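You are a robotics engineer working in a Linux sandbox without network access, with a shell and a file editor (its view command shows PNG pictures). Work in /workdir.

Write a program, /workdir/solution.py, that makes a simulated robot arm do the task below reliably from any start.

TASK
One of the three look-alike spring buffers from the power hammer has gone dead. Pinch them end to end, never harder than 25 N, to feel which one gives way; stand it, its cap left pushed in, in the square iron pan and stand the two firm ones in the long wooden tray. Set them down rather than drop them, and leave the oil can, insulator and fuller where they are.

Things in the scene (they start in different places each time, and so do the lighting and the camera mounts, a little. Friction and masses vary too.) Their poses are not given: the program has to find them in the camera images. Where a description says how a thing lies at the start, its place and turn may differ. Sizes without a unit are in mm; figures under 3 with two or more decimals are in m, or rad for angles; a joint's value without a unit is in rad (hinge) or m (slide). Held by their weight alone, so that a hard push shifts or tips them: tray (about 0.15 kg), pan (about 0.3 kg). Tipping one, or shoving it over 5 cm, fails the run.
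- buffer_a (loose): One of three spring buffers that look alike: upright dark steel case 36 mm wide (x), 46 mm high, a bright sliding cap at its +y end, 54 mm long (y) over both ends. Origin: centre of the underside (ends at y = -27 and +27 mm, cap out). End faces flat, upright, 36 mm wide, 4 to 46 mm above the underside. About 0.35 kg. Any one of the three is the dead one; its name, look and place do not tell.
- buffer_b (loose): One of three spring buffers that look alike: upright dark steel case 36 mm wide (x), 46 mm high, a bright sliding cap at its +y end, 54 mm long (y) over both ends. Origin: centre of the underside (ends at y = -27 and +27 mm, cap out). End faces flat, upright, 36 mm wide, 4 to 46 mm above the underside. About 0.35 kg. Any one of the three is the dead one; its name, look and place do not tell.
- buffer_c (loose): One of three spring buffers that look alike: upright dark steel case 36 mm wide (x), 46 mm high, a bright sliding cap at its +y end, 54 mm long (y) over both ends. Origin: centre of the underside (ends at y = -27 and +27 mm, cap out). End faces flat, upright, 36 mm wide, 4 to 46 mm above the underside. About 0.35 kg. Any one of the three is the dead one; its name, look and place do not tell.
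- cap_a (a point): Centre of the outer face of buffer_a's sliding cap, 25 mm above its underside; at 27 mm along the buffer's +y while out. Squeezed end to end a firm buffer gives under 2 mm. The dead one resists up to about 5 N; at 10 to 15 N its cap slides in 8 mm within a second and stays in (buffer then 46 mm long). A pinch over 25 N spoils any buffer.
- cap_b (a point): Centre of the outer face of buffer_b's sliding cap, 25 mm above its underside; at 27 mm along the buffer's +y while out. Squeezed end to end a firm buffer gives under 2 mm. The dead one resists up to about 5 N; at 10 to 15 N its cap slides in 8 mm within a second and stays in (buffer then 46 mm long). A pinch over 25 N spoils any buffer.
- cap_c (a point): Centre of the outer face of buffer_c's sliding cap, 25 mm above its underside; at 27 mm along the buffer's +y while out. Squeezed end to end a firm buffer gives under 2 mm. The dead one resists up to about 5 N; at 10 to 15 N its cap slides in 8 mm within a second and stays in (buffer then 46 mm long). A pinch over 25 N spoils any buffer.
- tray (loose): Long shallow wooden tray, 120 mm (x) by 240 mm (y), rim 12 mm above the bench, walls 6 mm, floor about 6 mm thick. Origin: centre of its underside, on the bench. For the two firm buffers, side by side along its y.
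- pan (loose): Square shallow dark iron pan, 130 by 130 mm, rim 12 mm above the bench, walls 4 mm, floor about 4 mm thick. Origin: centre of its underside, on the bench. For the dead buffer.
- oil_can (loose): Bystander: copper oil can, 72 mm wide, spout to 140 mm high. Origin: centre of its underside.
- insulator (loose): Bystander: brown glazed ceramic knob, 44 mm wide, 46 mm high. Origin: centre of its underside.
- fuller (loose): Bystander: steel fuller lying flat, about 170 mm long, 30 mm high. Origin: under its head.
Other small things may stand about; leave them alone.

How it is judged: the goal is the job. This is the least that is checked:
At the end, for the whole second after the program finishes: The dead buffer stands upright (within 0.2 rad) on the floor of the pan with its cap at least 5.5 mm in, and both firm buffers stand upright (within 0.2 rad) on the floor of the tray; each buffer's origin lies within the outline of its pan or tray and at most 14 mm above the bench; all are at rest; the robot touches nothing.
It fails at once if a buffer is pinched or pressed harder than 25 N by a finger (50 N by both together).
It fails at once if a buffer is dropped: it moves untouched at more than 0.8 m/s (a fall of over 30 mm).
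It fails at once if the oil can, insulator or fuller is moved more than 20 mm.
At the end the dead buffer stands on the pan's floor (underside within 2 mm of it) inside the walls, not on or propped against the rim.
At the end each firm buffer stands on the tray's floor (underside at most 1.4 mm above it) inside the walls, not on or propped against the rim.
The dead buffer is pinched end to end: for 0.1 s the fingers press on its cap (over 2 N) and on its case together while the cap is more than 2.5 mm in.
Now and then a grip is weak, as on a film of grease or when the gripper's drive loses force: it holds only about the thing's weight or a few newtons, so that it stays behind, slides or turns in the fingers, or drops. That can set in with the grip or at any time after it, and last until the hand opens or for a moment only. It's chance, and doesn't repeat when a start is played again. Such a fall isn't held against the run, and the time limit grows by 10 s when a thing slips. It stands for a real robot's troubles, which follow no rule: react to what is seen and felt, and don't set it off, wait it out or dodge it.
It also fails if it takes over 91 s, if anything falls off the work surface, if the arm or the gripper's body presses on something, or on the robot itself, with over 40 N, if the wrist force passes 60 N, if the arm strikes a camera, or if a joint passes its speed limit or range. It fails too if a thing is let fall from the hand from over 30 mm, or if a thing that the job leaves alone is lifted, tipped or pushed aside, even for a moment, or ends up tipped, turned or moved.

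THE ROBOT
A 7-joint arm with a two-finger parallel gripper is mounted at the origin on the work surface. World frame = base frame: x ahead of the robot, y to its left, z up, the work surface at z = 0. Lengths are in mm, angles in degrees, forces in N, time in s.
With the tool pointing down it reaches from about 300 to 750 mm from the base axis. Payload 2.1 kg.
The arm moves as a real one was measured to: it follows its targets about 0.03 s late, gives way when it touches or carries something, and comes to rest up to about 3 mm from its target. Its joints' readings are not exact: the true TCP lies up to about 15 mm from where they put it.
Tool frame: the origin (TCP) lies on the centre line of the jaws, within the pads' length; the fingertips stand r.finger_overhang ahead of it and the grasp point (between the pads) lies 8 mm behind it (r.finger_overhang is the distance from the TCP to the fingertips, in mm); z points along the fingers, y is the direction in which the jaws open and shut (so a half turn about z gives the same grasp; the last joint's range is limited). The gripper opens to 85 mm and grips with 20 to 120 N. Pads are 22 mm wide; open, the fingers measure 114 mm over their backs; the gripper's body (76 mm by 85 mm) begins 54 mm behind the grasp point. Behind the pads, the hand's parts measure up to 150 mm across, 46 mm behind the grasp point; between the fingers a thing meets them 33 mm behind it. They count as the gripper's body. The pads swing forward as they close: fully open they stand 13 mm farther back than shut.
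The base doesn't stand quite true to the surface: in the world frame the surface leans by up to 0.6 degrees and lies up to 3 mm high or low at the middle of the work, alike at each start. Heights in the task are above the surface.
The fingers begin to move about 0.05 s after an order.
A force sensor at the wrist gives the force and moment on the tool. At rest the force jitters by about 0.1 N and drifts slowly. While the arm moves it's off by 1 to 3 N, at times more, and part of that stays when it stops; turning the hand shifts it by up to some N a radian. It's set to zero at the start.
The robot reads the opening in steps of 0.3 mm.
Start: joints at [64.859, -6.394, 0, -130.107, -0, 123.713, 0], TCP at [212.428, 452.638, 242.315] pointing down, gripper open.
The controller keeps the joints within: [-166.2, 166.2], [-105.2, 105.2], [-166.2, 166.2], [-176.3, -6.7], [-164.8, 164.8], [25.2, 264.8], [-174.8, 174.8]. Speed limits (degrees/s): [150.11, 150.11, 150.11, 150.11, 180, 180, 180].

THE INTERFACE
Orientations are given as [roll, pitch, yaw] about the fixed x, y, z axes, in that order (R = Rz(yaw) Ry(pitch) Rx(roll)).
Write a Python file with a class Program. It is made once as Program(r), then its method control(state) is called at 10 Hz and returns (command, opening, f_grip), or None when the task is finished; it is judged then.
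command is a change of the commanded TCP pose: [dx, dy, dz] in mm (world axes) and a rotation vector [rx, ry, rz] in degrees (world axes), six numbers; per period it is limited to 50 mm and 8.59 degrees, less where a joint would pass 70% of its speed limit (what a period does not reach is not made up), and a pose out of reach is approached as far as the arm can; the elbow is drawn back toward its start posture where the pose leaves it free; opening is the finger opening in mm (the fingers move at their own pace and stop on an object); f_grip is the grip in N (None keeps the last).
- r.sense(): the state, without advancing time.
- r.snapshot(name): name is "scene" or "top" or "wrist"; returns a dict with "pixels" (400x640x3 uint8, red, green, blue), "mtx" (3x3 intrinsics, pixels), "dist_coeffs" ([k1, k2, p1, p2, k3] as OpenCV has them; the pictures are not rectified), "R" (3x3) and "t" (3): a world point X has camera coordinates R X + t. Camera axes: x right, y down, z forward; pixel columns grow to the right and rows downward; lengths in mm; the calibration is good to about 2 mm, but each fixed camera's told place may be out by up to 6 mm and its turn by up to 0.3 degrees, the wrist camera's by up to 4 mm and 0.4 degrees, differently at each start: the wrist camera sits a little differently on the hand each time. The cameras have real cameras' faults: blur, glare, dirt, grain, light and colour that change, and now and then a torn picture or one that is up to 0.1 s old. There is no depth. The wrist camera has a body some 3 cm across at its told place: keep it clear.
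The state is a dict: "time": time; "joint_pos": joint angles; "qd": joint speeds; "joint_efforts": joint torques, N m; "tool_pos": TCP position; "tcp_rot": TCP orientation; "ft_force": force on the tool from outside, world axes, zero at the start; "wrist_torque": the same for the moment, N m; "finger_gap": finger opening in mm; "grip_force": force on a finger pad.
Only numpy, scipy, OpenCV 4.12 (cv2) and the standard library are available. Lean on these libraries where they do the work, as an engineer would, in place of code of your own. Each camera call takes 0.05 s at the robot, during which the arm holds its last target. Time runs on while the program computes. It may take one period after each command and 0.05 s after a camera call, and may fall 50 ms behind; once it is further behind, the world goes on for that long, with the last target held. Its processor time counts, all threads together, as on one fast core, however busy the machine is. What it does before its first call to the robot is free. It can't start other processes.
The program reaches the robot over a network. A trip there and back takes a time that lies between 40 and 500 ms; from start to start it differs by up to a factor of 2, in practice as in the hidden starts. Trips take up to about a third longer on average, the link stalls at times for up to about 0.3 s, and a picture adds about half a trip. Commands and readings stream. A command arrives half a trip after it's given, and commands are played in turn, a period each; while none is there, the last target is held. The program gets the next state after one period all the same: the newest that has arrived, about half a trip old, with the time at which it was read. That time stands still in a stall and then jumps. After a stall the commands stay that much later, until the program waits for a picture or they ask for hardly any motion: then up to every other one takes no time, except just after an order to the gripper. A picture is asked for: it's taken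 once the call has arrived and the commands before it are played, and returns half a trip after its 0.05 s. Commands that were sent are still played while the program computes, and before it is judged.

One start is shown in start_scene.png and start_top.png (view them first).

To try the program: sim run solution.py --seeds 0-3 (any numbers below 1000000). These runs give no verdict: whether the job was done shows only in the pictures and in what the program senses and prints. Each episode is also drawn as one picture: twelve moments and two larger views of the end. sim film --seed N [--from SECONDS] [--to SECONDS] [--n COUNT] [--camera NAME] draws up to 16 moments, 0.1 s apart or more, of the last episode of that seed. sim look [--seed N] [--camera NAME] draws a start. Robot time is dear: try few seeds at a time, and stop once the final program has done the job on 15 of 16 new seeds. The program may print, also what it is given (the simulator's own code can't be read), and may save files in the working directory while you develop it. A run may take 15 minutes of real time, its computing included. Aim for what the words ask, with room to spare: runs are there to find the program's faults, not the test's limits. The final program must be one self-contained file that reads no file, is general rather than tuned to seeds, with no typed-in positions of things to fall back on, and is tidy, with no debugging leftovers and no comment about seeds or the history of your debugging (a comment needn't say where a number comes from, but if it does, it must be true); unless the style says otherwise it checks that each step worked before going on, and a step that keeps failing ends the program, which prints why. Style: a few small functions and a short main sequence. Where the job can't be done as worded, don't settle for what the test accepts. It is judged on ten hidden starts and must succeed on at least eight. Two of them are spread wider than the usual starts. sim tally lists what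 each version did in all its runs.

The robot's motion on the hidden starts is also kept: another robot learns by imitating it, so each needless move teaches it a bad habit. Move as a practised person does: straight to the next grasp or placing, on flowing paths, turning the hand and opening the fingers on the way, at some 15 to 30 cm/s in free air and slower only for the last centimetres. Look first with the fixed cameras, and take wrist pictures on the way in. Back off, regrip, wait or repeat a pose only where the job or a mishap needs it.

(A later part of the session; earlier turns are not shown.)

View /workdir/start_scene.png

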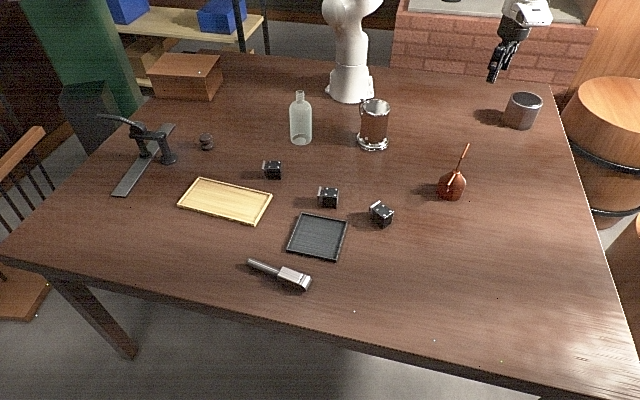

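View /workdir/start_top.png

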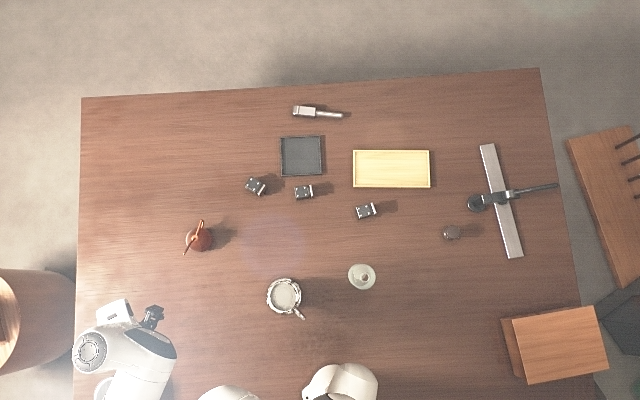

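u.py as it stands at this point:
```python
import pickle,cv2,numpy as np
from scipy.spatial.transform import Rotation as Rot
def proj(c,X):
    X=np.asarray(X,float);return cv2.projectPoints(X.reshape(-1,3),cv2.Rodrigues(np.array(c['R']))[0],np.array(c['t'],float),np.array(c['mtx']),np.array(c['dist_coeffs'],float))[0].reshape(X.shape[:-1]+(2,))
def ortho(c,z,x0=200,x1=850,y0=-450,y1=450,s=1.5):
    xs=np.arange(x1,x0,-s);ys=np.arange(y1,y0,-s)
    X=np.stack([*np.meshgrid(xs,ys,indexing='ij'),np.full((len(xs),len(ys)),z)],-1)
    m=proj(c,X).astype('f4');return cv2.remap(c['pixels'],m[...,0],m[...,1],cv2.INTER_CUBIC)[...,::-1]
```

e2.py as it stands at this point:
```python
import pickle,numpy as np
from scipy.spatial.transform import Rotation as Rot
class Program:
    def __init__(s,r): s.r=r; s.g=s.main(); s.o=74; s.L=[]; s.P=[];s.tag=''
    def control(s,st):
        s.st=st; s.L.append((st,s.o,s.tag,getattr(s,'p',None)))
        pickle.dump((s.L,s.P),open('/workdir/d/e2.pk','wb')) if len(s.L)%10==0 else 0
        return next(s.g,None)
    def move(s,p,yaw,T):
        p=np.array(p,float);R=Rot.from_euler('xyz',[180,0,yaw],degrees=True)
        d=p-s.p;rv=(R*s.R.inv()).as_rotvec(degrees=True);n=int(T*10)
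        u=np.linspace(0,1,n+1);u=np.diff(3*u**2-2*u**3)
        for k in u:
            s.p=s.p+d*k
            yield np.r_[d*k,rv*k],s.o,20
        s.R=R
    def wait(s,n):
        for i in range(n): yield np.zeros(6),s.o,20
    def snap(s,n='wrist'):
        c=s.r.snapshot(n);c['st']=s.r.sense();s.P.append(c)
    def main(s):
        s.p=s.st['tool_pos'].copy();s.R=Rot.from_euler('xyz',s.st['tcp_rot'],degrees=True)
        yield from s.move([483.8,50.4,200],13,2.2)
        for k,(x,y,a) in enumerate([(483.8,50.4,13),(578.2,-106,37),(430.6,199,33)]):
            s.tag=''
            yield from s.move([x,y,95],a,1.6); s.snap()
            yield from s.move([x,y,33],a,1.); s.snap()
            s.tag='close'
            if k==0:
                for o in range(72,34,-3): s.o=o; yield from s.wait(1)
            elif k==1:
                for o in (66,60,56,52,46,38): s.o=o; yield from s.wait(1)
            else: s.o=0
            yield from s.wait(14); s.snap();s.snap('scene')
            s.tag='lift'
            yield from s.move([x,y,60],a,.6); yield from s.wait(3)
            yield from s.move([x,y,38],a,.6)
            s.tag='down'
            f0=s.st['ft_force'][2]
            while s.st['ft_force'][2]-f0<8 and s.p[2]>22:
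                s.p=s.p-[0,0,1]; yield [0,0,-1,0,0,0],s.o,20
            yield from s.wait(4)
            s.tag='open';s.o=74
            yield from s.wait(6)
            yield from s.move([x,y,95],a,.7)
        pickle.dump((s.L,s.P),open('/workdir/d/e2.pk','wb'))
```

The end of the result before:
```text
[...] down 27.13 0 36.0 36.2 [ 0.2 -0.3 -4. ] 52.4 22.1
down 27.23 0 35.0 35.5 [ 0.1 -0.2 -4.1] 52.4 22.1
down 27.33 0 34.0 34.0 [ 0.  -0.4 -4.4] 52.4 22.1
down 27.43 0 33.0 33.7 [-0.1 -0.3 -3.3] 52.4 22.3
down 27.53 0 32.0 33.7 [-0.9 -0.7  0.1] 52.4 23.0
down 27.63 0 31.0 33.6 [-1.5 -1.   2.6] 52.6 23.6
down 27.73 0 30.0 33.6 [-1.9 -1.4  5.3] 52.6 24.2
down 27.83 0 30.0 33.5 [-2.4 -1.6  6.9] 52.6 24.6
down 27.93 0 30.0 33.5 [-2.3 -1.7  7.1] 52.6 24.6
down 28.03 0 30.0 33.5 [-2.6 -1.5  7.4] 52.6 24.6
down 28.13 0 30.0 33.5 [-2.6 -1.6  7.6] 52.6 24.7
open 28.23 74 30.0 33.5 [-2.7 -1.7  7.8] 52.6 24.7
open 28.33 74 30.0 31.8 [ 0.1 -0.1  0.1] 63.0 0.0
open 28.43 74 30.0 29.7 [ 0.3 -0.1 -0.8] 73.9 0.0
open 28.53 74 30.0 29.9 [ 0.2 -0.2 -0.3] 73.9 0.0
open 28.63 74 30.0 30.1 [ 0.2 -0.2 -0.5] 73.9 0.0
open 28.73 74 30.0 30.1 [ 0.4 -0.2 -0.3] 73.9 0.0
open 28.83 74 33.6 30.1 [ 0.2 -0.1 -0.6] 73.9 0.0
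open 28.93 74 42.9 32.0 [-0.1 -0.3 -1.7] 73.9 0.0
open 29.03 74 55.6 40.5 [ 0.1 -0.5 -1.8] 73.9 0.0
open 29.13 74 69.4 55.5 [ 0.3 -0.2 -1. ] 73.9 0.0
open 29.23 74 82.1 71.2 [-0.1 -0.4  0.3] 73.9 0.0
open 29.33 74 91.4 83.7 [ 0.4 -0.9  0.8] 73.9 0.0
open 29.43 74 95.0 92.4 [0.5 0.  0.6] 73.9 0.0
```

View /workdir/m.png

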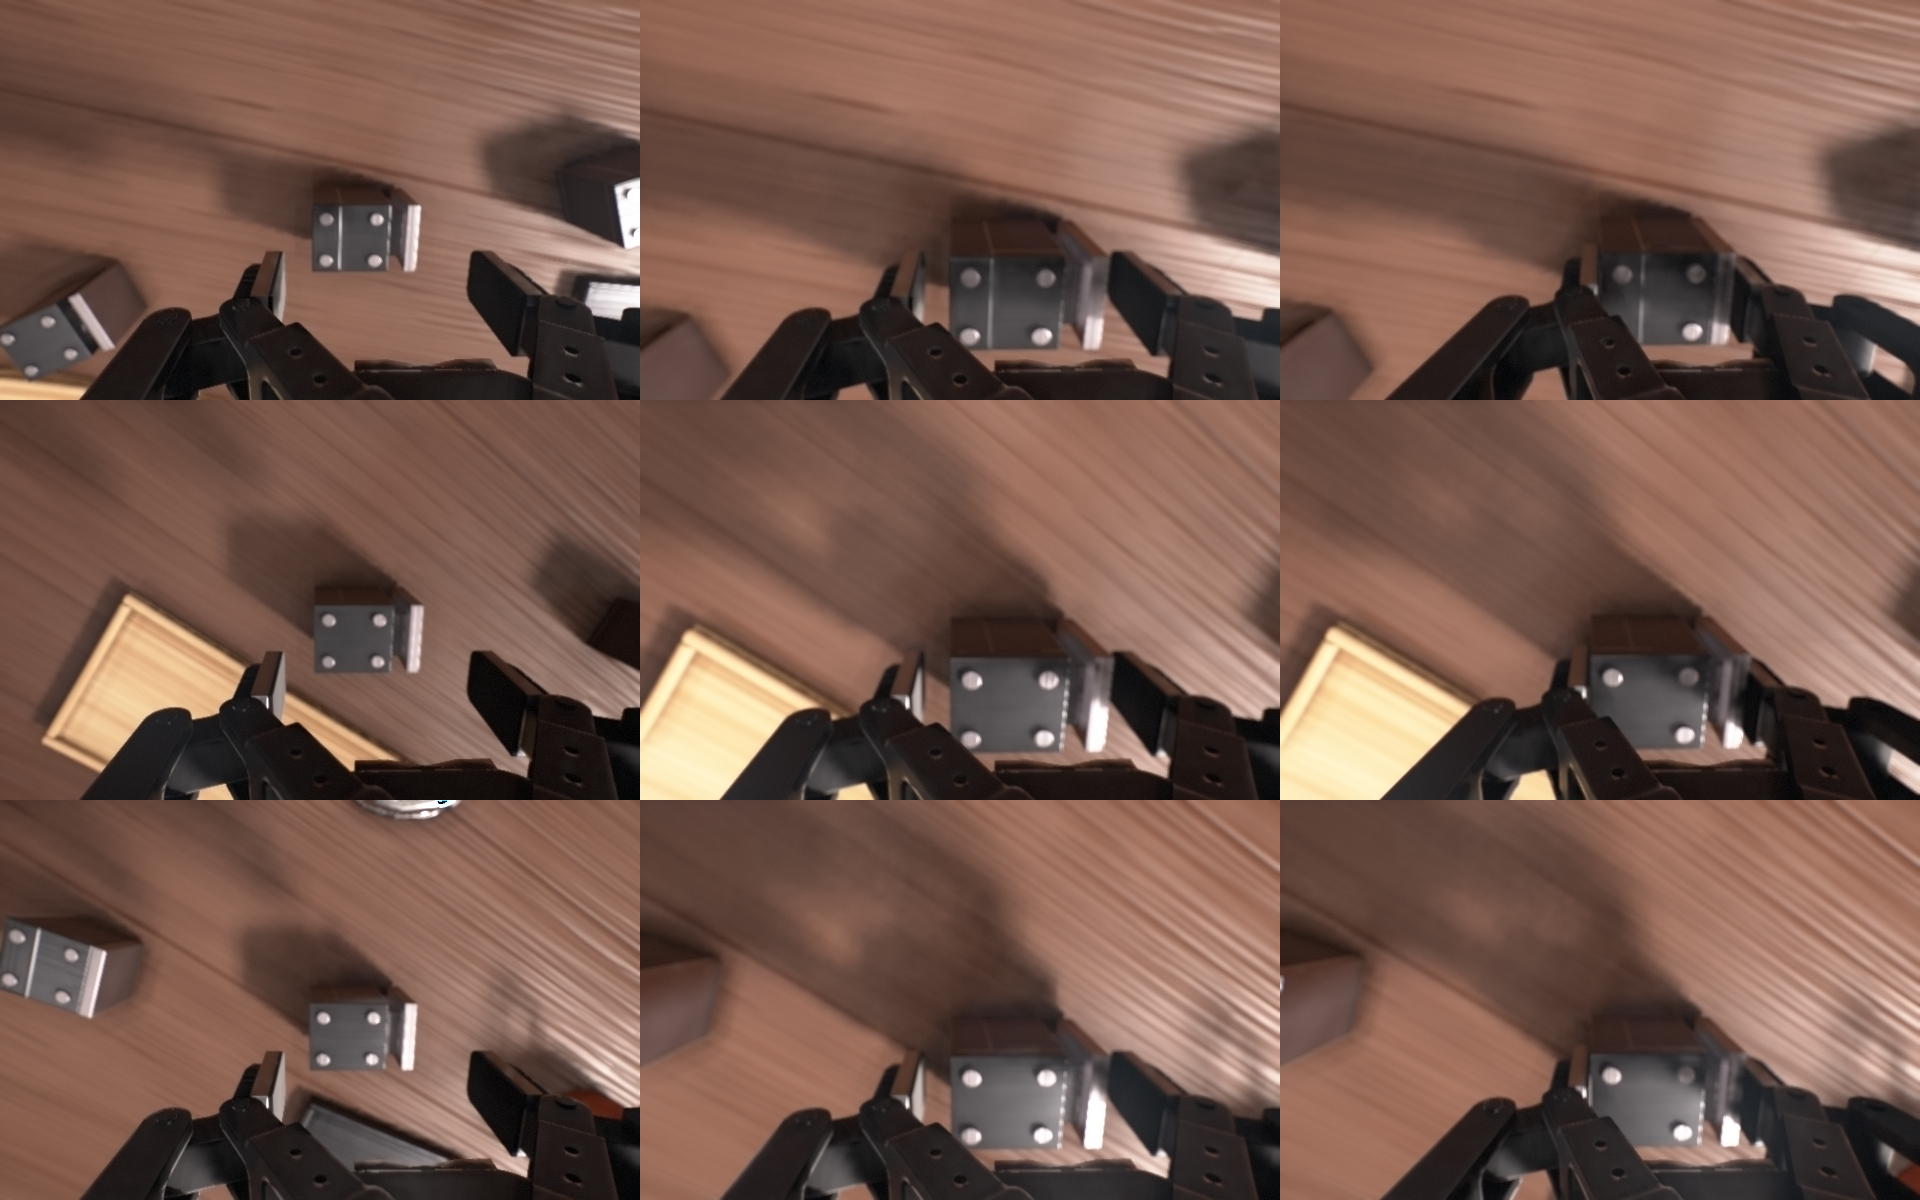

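```bash
cd /workdir; python3 - <<'E'
s=open('e2.py').read()
a=s.index("        for k,(x,y,a) in")
s=s[:a]+'''        for k,(x,y,a) in enumerate([(483.8,50.4,13),(578.2,-106,37)]):
            s.tag=''
            yield from s.move([x,y,95],a,1.2)
            yield from s.move([x,y,33],a,.8)
            s.tag='close'
            seq=[56,54,53.5,53,51,48,47,46.4,46.2,46,45.8,45.6] if k==0 else [56,54.2,54,53.8,53.6,53.4,53.2,53,52.8,53.1]
            for o in seq: s.o=o; yield from s.wait(4)
            s.tag='lift'
            yield from s.move([x,y,70],a,.5); yield from s.wait(2)
            yield from s.move([x,y,38],a,.6)
            s.tag='down'
            f0=s.st['ft_force'][2]
            while s.st['ft_force'][2]-f0<10 and s.p[2]>22:
                s.p=s.p-[0,0,1]; yield [0,0,-1,0,0,0],s.o,20
            yield from s.wait(3)
            s.tag='';s.o=74
            yield from s.wait(2)
            yield from s.move([x,y,95],a,.7)
        pickle.dump((s.L,s.P),open('/workdir/d/e3.pk','wb'))
'''
open('e3.py','w').write(s.replace('e2.pk','e3.pk'))
E
sim run e3.py --seeds 3; python3 -c "
from u import *
L,P=pickle.load(open('d/e3.pk','rb'))
for s,o,t,p in L:
  if t: print(t,round(s['time'],2),o,round(p[2],1),s['tool_pos'][2].round(1),s['ft_force'].round(1),round(s['finger_gap'],1),round(s['grip_force'],1))
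D=[pickle.load(open(f'd/s{i}.pk','rb')) for i in range(16)]
I=[]
for d in D:
  st=d['st'];R=Rot.from_euler('xyz',st['tcp_rot'],degrees=True).as_matrix();c=d['wrist']
  print((R.T@(-c['R'].T@c['t']-st['tool_pos'])).round(1),Rot.from_matrix(c['R']@R).as_euler('xyz',degrees=True).round(1))
  X=np.array([[sx*11,sy*42.5,z] for sx in(-1,1) for sy in (-1,1) for z in(-2,)])@R.T+st['tool_pos']
  im=c['pixels'][...,::-1].copy()
  for u in proj(c,X): cv2.circle(im,tuple(u.round().astype(int)),2,(0,255,0),-1)
  I.append(im[220:400,180:620])
cv2.imwrite('m.png',np.vstack([np.hstack(I[i:i+4]) for i in range(0,16,4)]))
"
```

View /workdir/m.png

```text
seed 3: ran (23.13 s)
  peaks (forces smoothed over 0.04 s; joint_speed as a share of its limit): {'wrist_N': 9.93, 'joint_speed': 0.29}
seed 3 drawn, picture: /workdir/pics/film_19_3.png
1 run
close 4.27 56 33.0 32.2 [ 0.3 -0.3 -1. ] 73.9 0.0
close 4.37 56 33.0 32.6 [-0.1 -0.7 -0. ] 63.6 0.0
close 4.47 56 33.0 32.7 [-0.3 -0.6 -0.2] 56.0 0.0
close 4.57 56 33.0 32.6 [-0.2 -0.5 -0. ] 56.0 0.0
close 4.67 54 33.0 32.5 [-0.2 -0.5 -0.2] 56.0 0.0
close 4.77 54 33.0 32.6 [-0.1 -0.3 -1.6] 54.0 3.5
close 4.87 54 33.0 32.6 [-0.3 -0.4  0.3] 54.0 3.8
close 4.97 54 33.0 32.6 [-0.1 -0.4  0. ] 54.0 3.8
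close 5.07 53.5 33.0 32.6 [ 0.  -0.5 -0. ] 54.0 3.8
close 5.17 53.5 33.0 32.7 [-0.  -0.8 -0.5] 53.5 5.3
close 5.27 53.5 33.0 32.7 [-0.  -0.7  0.2] 53.5 5.2
close 5.37 53.5 33.0 32.7 [ 0.  -0.7  0.1] 53.5 5.1
close 5.47 53 33.0 32.7 [ 0.1 -0.7 -0. ] 53.5 5.1
close 5.57 53 33.0 32.8 [ 0.1 -0.9 -0.4] 53.2 5.4
close 5.67 53 33.0 32.8 [-0.  -1.   0.5] 53.2 5.3
close 5.77 53 33.0 32.8 [ 0.1 -0.9  0.4] 53.2 5.3
close 5.87 51 33.0 32.8 [ 0.2 -0.9  0.2] 53.2 5.3
close 5.97 51 33.0 33.2 [-0.  -1.   0.6] 51.2 5.9
close 6.07 51 33.0 33.2 [-0.  -1.3  0.2] 51.0 5.5
close 6.17 51 33.0 33.1 [ 0.  -1.1  1.4] 51.0 5.5
close 6.27 48 33.0 33.1 [ 0.  -1.2  1.3] 51.0 5.5
close 6.37 48 33.0 33.7 [ 0.2 -0.6 -0.8] 48.2 6.0
close 6.47 48 33.0 33.7 [ 0.1 -1.6  1.5] 48.2 5.8
close 6.57 48 33.0 33.6 [-0.  -1.3  2.1] 48.2 5.7
close 6.67 47 33.0 33.6 [ 0.  -1.4  2.7] 48.2 5.7
close 6.77 47 33.0 33.8 [ 0.3 -1.3  0.9] 47.0 5.7
close 6.87 47 33.0 33.8 [ 0.2 -1.6  2.1] 47.0 5.8
close 6.97 47 33.0 33.8 [ 0.2 -1.6  2.8] 47.0 5.8
close 7.07 46.4 33.0 33.8 [-0.  -1.7  2.9] 47.0 5.8
close 7.17 46.4 33.0 33.9 [ 0.1 -1.9  1.4] 46.5 5.8
close 7.27 46.4 33.0 33.9 [ 0.2 -1.9  1.9] 46.5 5.8
close 7.37 46.4 33.0 33.9 [ 0.2 -1.9  2.5] 46.5 5.9
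close 7.47 46.2 33.0 33.9 [ 0.1 -1.9  2.8] 46.5 5.8
close 7.57 46.2 33.0 33.9 [ 0.1 -2.1  2.6] 46.2 5.9
close 7.67 46.2 33.0 33.9 [ 0.1 -2.   3. ] 46.2 5.9
close 7.77 46.2 33.0 33.9 [ 0.1 -2.1  3.1] 46.2 5.9
close 7.87 46 33.0 33.9 [ 0.1 -2.2  3.1] 46.2 5.9
close 7.97 46 33.0 34.0 [ 0.2 -2.3  2.8] 46.2 6.0
close 8.07 46 33.0 33.9 [ 0.1 -2.2  2.9] 46.2 5.9
close 8.17 46 33.0 33.9 [ 0.1 -2.2  3.1] 46.2 6.0
close 8.27 45.8 33.0 33.9 [ 0.1 -2.3  3.2] 46.2 5.9
close 8.37 45.8 33.0 34.0 [-0.1 -2.4  3. ] 45.9 7.5
close 8.47 45.8 33.0 34.0 [-0.1 -2.4  3.2] 45.9 7.5
close 8.57 45.8 33.0 34.0 [-0.1 -2.4  3.4] 45.9 7.5
close 8.67 45.6 33.0 34.0 [-0.1 -2.4  3.4] 45.9 7.5
close 8.77 45.6 33.0 34.1 [ 0.  -2.1  2.5] 45.9 10.6
close 8.87 45.6 33.0 34.0 [ 0.1 -2.   2.5] 45.9 10.7
close 8.97 45.6 33.0 34.0 [ 0.1 -2.1  2.7] 45.9 10.7
lift 9.07 45.6 36.8 34.1 [ 0.4 -1.7  0.7] 45.9 10.4
lift 9.17 45.6 46.0 34.6 [ 0.1 -0.5 -5.4] 45.6 9.9
lift 9.27 45.6 57.0 40.8 [-0.5 -0.2 -6.4] 45.6 9.9
lift 9.37 45.6 66.2 54.9 [ 0.  -0.5 -4. ] 45.6 9.9
lift 9.47 45.6 70.0 67.2 [ 0.  -0.9 -2.1] 45.6 10.0
lift 9.57 45.6 70.0 70.9 [ 0.2 -0.7 -2.7] 45.6 10.0
lift 9.67 45.6 70.0 69.1 [-0.1 -0.6 -4.4] 45.6 9.9
lift 9.77 45.6 67.6 68.3 [ 0.2 -0.5 -3.9] 45.6 9.9
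lift 9.87 45.6 61.7 67.4 [ 0.  -0.5 -3.1] 45.6 10.0
lift 9.97 45.6 54.0 62.3 [-0.1 -1.  -3.4] 45.6 10.0
lift 10.07 45.6 46.3 52.9 [ 0.1 -0.  -4.4] 45.6 9.9
lift 10.17 45.6 40.4 43.8 [-0.1 -0.4 -4.8] 45.6 9.9
lift 10.27 45.6 38.0 37.9 [ 0.2 -1.  -4.8] 45.6 9.9
down 10.37 45.6 37.0 35.8 [-0.4 -0.5 -4.8] 45.6 9.9
down 10.47 45.6 36.0 35.9 [-0.2 -0.5 -4.1] 45.6 9.9
down 10.57 45.6 35.0 35.5 [-0.2 -0.4 -4. ] 45.6 9.9
down 10.67 45.6 34.0 34.2 [-0.1 -0.7 -3.8] 45.6 10.0
down 10.77 45.6 33.0 34.1 [-1.6 -0.8  1.2] 45.6 10.6
down 10.87 45.6 32.0 34.1 [-1.1 -0.8  1.2] 45.6 10.6
down 10.97 45.6 31.0 34.0 [-2.  -0.9  4.1] 45.6 11.0
down 11.07 45.6 30.0 34.0 [-2.8 -1.   6.7] 45.6 11.5
down 11.17 45.6 30.0 34.0 [-3.4 -1.   8.5] 45.9 11.7
down 11.27 45.6 30.0 34.0 [-3.5 -1.1  8.6] 45.9 11.7
down 11.37 45.6 30.0 34.0 [-3.4 -1.   8.7] 45.9 11.8
close 14.37 56 33.0 31.9 [ 0.2 -0.4 -1. ] 73.9 0.0
close 14.47 56 33.0 32.6 [ 0.1 -0.2 -0.1] 63.6 0.0
close 14.57 56 33.0 32.9 [-0.4 -0.  -0.3] 56.0 0.1
close 14.67 56 33.0 32.9 [-0.4  0.1 -0.6] 56.0 0.1
close 14.77 54.2 33.0 32.8 [-0.6 -0.1 -0.5] 56.0 0.0
close 14.87 54.2 33.0 32.9 [-0.5 -0.   0. ] 54.3 3.6
close 14.97 54.2 33.0 32.9 [-0.6 -0.1 -0.1] 54.3 3.7
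close 15.07 54.2 33.0 32.9 [-0.6 -0.4  0. ] 54.3 3.7
close 15.17 54 33.0 32.9 [-0.6 -0.3  0.5] 54.3 3.8
close 15.27 54 33.0 33.0 [-0.3 -0.4  0.1] 54.0 5.1
close 15.37 54 33.0 33.0 [-0.3 -0.4  0.6] 54.0 5.0
close 15.47 54 33.0 33.0 [-0.3 -0.4  0.5] 54.0 5.0
close 15.57 53.8 33.0 32.9 [-0.3 -0.5  0.7] 54.0 5.0
close 15.67 53.8 33.0 33.0 [ 0.4 -0.4  0.2] 53.8 5.2
close 15.77 53.8 33.0 33.0 [ 0.4 -0.4  0.2] 53.8 5.2
close 15.87 53.8 33.0 33.0 [ 0.3 -0.5  0.3] 53.8 5.2
close 15.97 53.6 33.0 33.0 [ 0.2 -0.5  0.4] 53.8 5.2
close 16.07 53.6 33.0 33.0 [ 0.4 -0.5 -0.3] 53.8 5.4
close 16.17 53.6 33.0 33.0 [ 0.5 -0.6 -0.2] 53.8 5.4
close 16.27 53.6 33.0 33.0 [ 0.5 -0.6 -0. ] 53.8 5.4
close 16.37 53.4 33.0 33.0 [ 0.4 -0.6 -0.1] 53.8 5.4
close 16.47 53.4 33.0 33.1 [ 0.5 -0.7 -0. ] 53.5 5.5
close 16.57 53.4 33.0 33.1 [ 0.5 -0.7 -0.2] 53.5 5.4
close 16.67 53.4 33.0 33.1 [ 0.5 -0.7 -0. ] 53.5 5.5
close 16.77 53.2 33.0 33.1 [ 0.5 -0.8 -0.1] 53.5 5.5
close 16.87 53.2 33.0 33.1 [ 0.2 -0.5  0.1] 53.2 6.9
close 16.97 53.2 33.0 33.1 [ 0.2 -0.8  0.1] 53.2 6.9
close 17.07 53.2 33.0 33.1 [ 0.2 -0.7  0.2] 53.2 6.9
close 17.17 53 33.0 33.1 [ 0.2 -0.7  0.2] 53.2 6.9
close 17.27 53 33.0 33.1 [ 0.1 -0.5  0.6] 53.2 9.8
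close 17.37 53 33.0 33.1 [-0.1 -0.6  0.6] 53.2 9.8
close 17.47 53 33.0 33.1 [-0.1 -0.6  0.7] 53.2 9.8
close 17.57 52.8 33.0 33.1 [-0.  -0.5  0.7] 53.2 9.8
close 17.67 52.8 33.0 33.2 [-0.1 -0.5  0.9] 52.9 13.0
close 17.77 52.8 33.0 33.2 [-0.1 -0.5  0.7] 52.9 12.9
close 17.87 52.8 33.0 33.2 [-0.2 -0.6  0.7] 52.9 12.9
close 17.97 53.1 33.0 33.2 [-0.1 -0.6  0.8] 52.9 12.9
close 18.07 53.1 33.0 33.2 [ 0.3 -0.9 -0.8] 53.2 10.0
close 18.17 53.1 33.0 33.2 [ 0.4 -0.7 -0.6] 53.2 10.1
close 18.27 53.1 33.0 33.2 [ 0.3 -0.7 -0.5] 53.2 10.1
lift 18.37 53.1 36.8 33.2 [ 0.5 -0.8 -1.1] 53.2 10.0
lift 18.47 53.1 46.0 33.9 [-0.2 -0.2 -5.4] 53.2 9.5
lift 18.57 53.1 57.0 41.0 [ 0.4 -0.  -5.4] 53.2 9.5
lift 18.67 53.1 66.2 55.3 [-0.4  0.2 -3.3] 53.2 9.5
lift 18.77 53.1 70.0 67.4 [-0.1 -0.1 -2.1] 53.2 9.5
lift 18.87 53.1 70.0 70.9 [ 0.1 -0.2 -2.5] 53.2 9.5
lift 18.97 53.1 70.0 68.9 [-0.2 -0.  -3.9] 53.2 9.5
lift 19.07 53.1 67.6 68.0 [ 0.2 -0.4 -3.8] 53.2 9.5
lift 19.17 53.1 61.7 67.3 [ 0.3 -0.5 -2.9] 53.2 9.5
lift 19.27 53.1 54.0 62.1 [-0.2 -0.5 -2.1] 53.2 9.5
lift 19.37 53.1 46.3 52.6 [-0.3 -0.6 -3.7] 53.2 9.5
lift 19.47 53.1 40.4 43.4 [ 0.1 -0.3 -4.6] 53.2 9.5
lift 19.57 53.1 38.0 37.6 [ 0.3 -0.1 -4.2] 53.2 9.5
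down 19.67 53.1 37.0 35.7 [ 0.2 -0.3 -3.9] 53.2 9.5
down 19.77 53.1 36.0 35.8 [ 0.4 -0.4 -3.3] 53.2 9.5
down 19.87 53.1 35.0 35.4 [ 0.4 -0.2 -3.2] 53.2 9.5
down 19.97 53.1 34.0 34.0 [-0.2 -0.  -3.4] 53.2 9.5
down 20.07 53.1 33.0 33.4 [ 0.4 -0.1 -3.3] 53.2 9.3
down 20.17 53.1 32.0 33.2 [-1.1  0.1  1.4] 53.2 10.2
down 20.27 53.1 31.0 33.2 [-1.5 -0.   1.8] 53.2 10.2
down 20.37 53.1 30.0 33.1 [-2.   0.2  3.8] 53.2 10.5
down 20.47 53.1 29.0 33.1 [-2.7  0.4  5.7] 53.2 10.8
down 20.57 53.1 28.0 33.0 [-3.3  0.5  7.8] 53.2 11.1
down 20.67 53.1 28.0 33.0 [-3.2  0.4  8.9] 53.2 11.2
down 20.77 53.1 28.0 33.0 [-3.4  0.6  9.1] 53.2 11.3
down 20.87 53.1 28.0 33.0 [-3.2  0.6  9.2] 53.2 11.3
[ -66.    23.2 -132.3] [ -0.  -15.1  90. ]
[ -66.    23.2 -132.3] [ -0.  -15.1  90. ]
[ -66.    23.2 -132.3] [ -0.  -15.1  90. ]
[ -66.    23.2 -132.3] [ -0.  -15.1  90. ]
[ -66.    23.2 -132.3] [ -0.  -15.1  90. ]
[ -66.    23.2 -132.3] [ -0.  -15.1  90. ]
[ -66.    23.2 -132.3] [ -0.  -15.1  90. ]
[ -66.    23.2 -132.3] [ -0.  -15.1  90. ]
[ -66.    23.2 -132.3] [ -0.  -15.1  90. ]
[ -66.    23.2 -132.3] [ -0.  -15.1  90. ]
[ -66.    23.2 -132.3] [ -0.  -15.1  90. ]
[ -66.    23.2 -132.3] [ -0.  -15.1  90. ]
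[ -66.    23.2 -132.3] [ -0.  -15.1  90. ]
[ -66.    23.2 -132.3] [ -0.  -15.1  90. ]
[ -66.    23.2 -132.3] [ -0.  -15.1  90. ]
[ -66.    23.2 -132.3] [ -0.  -15.1  90. ]
```

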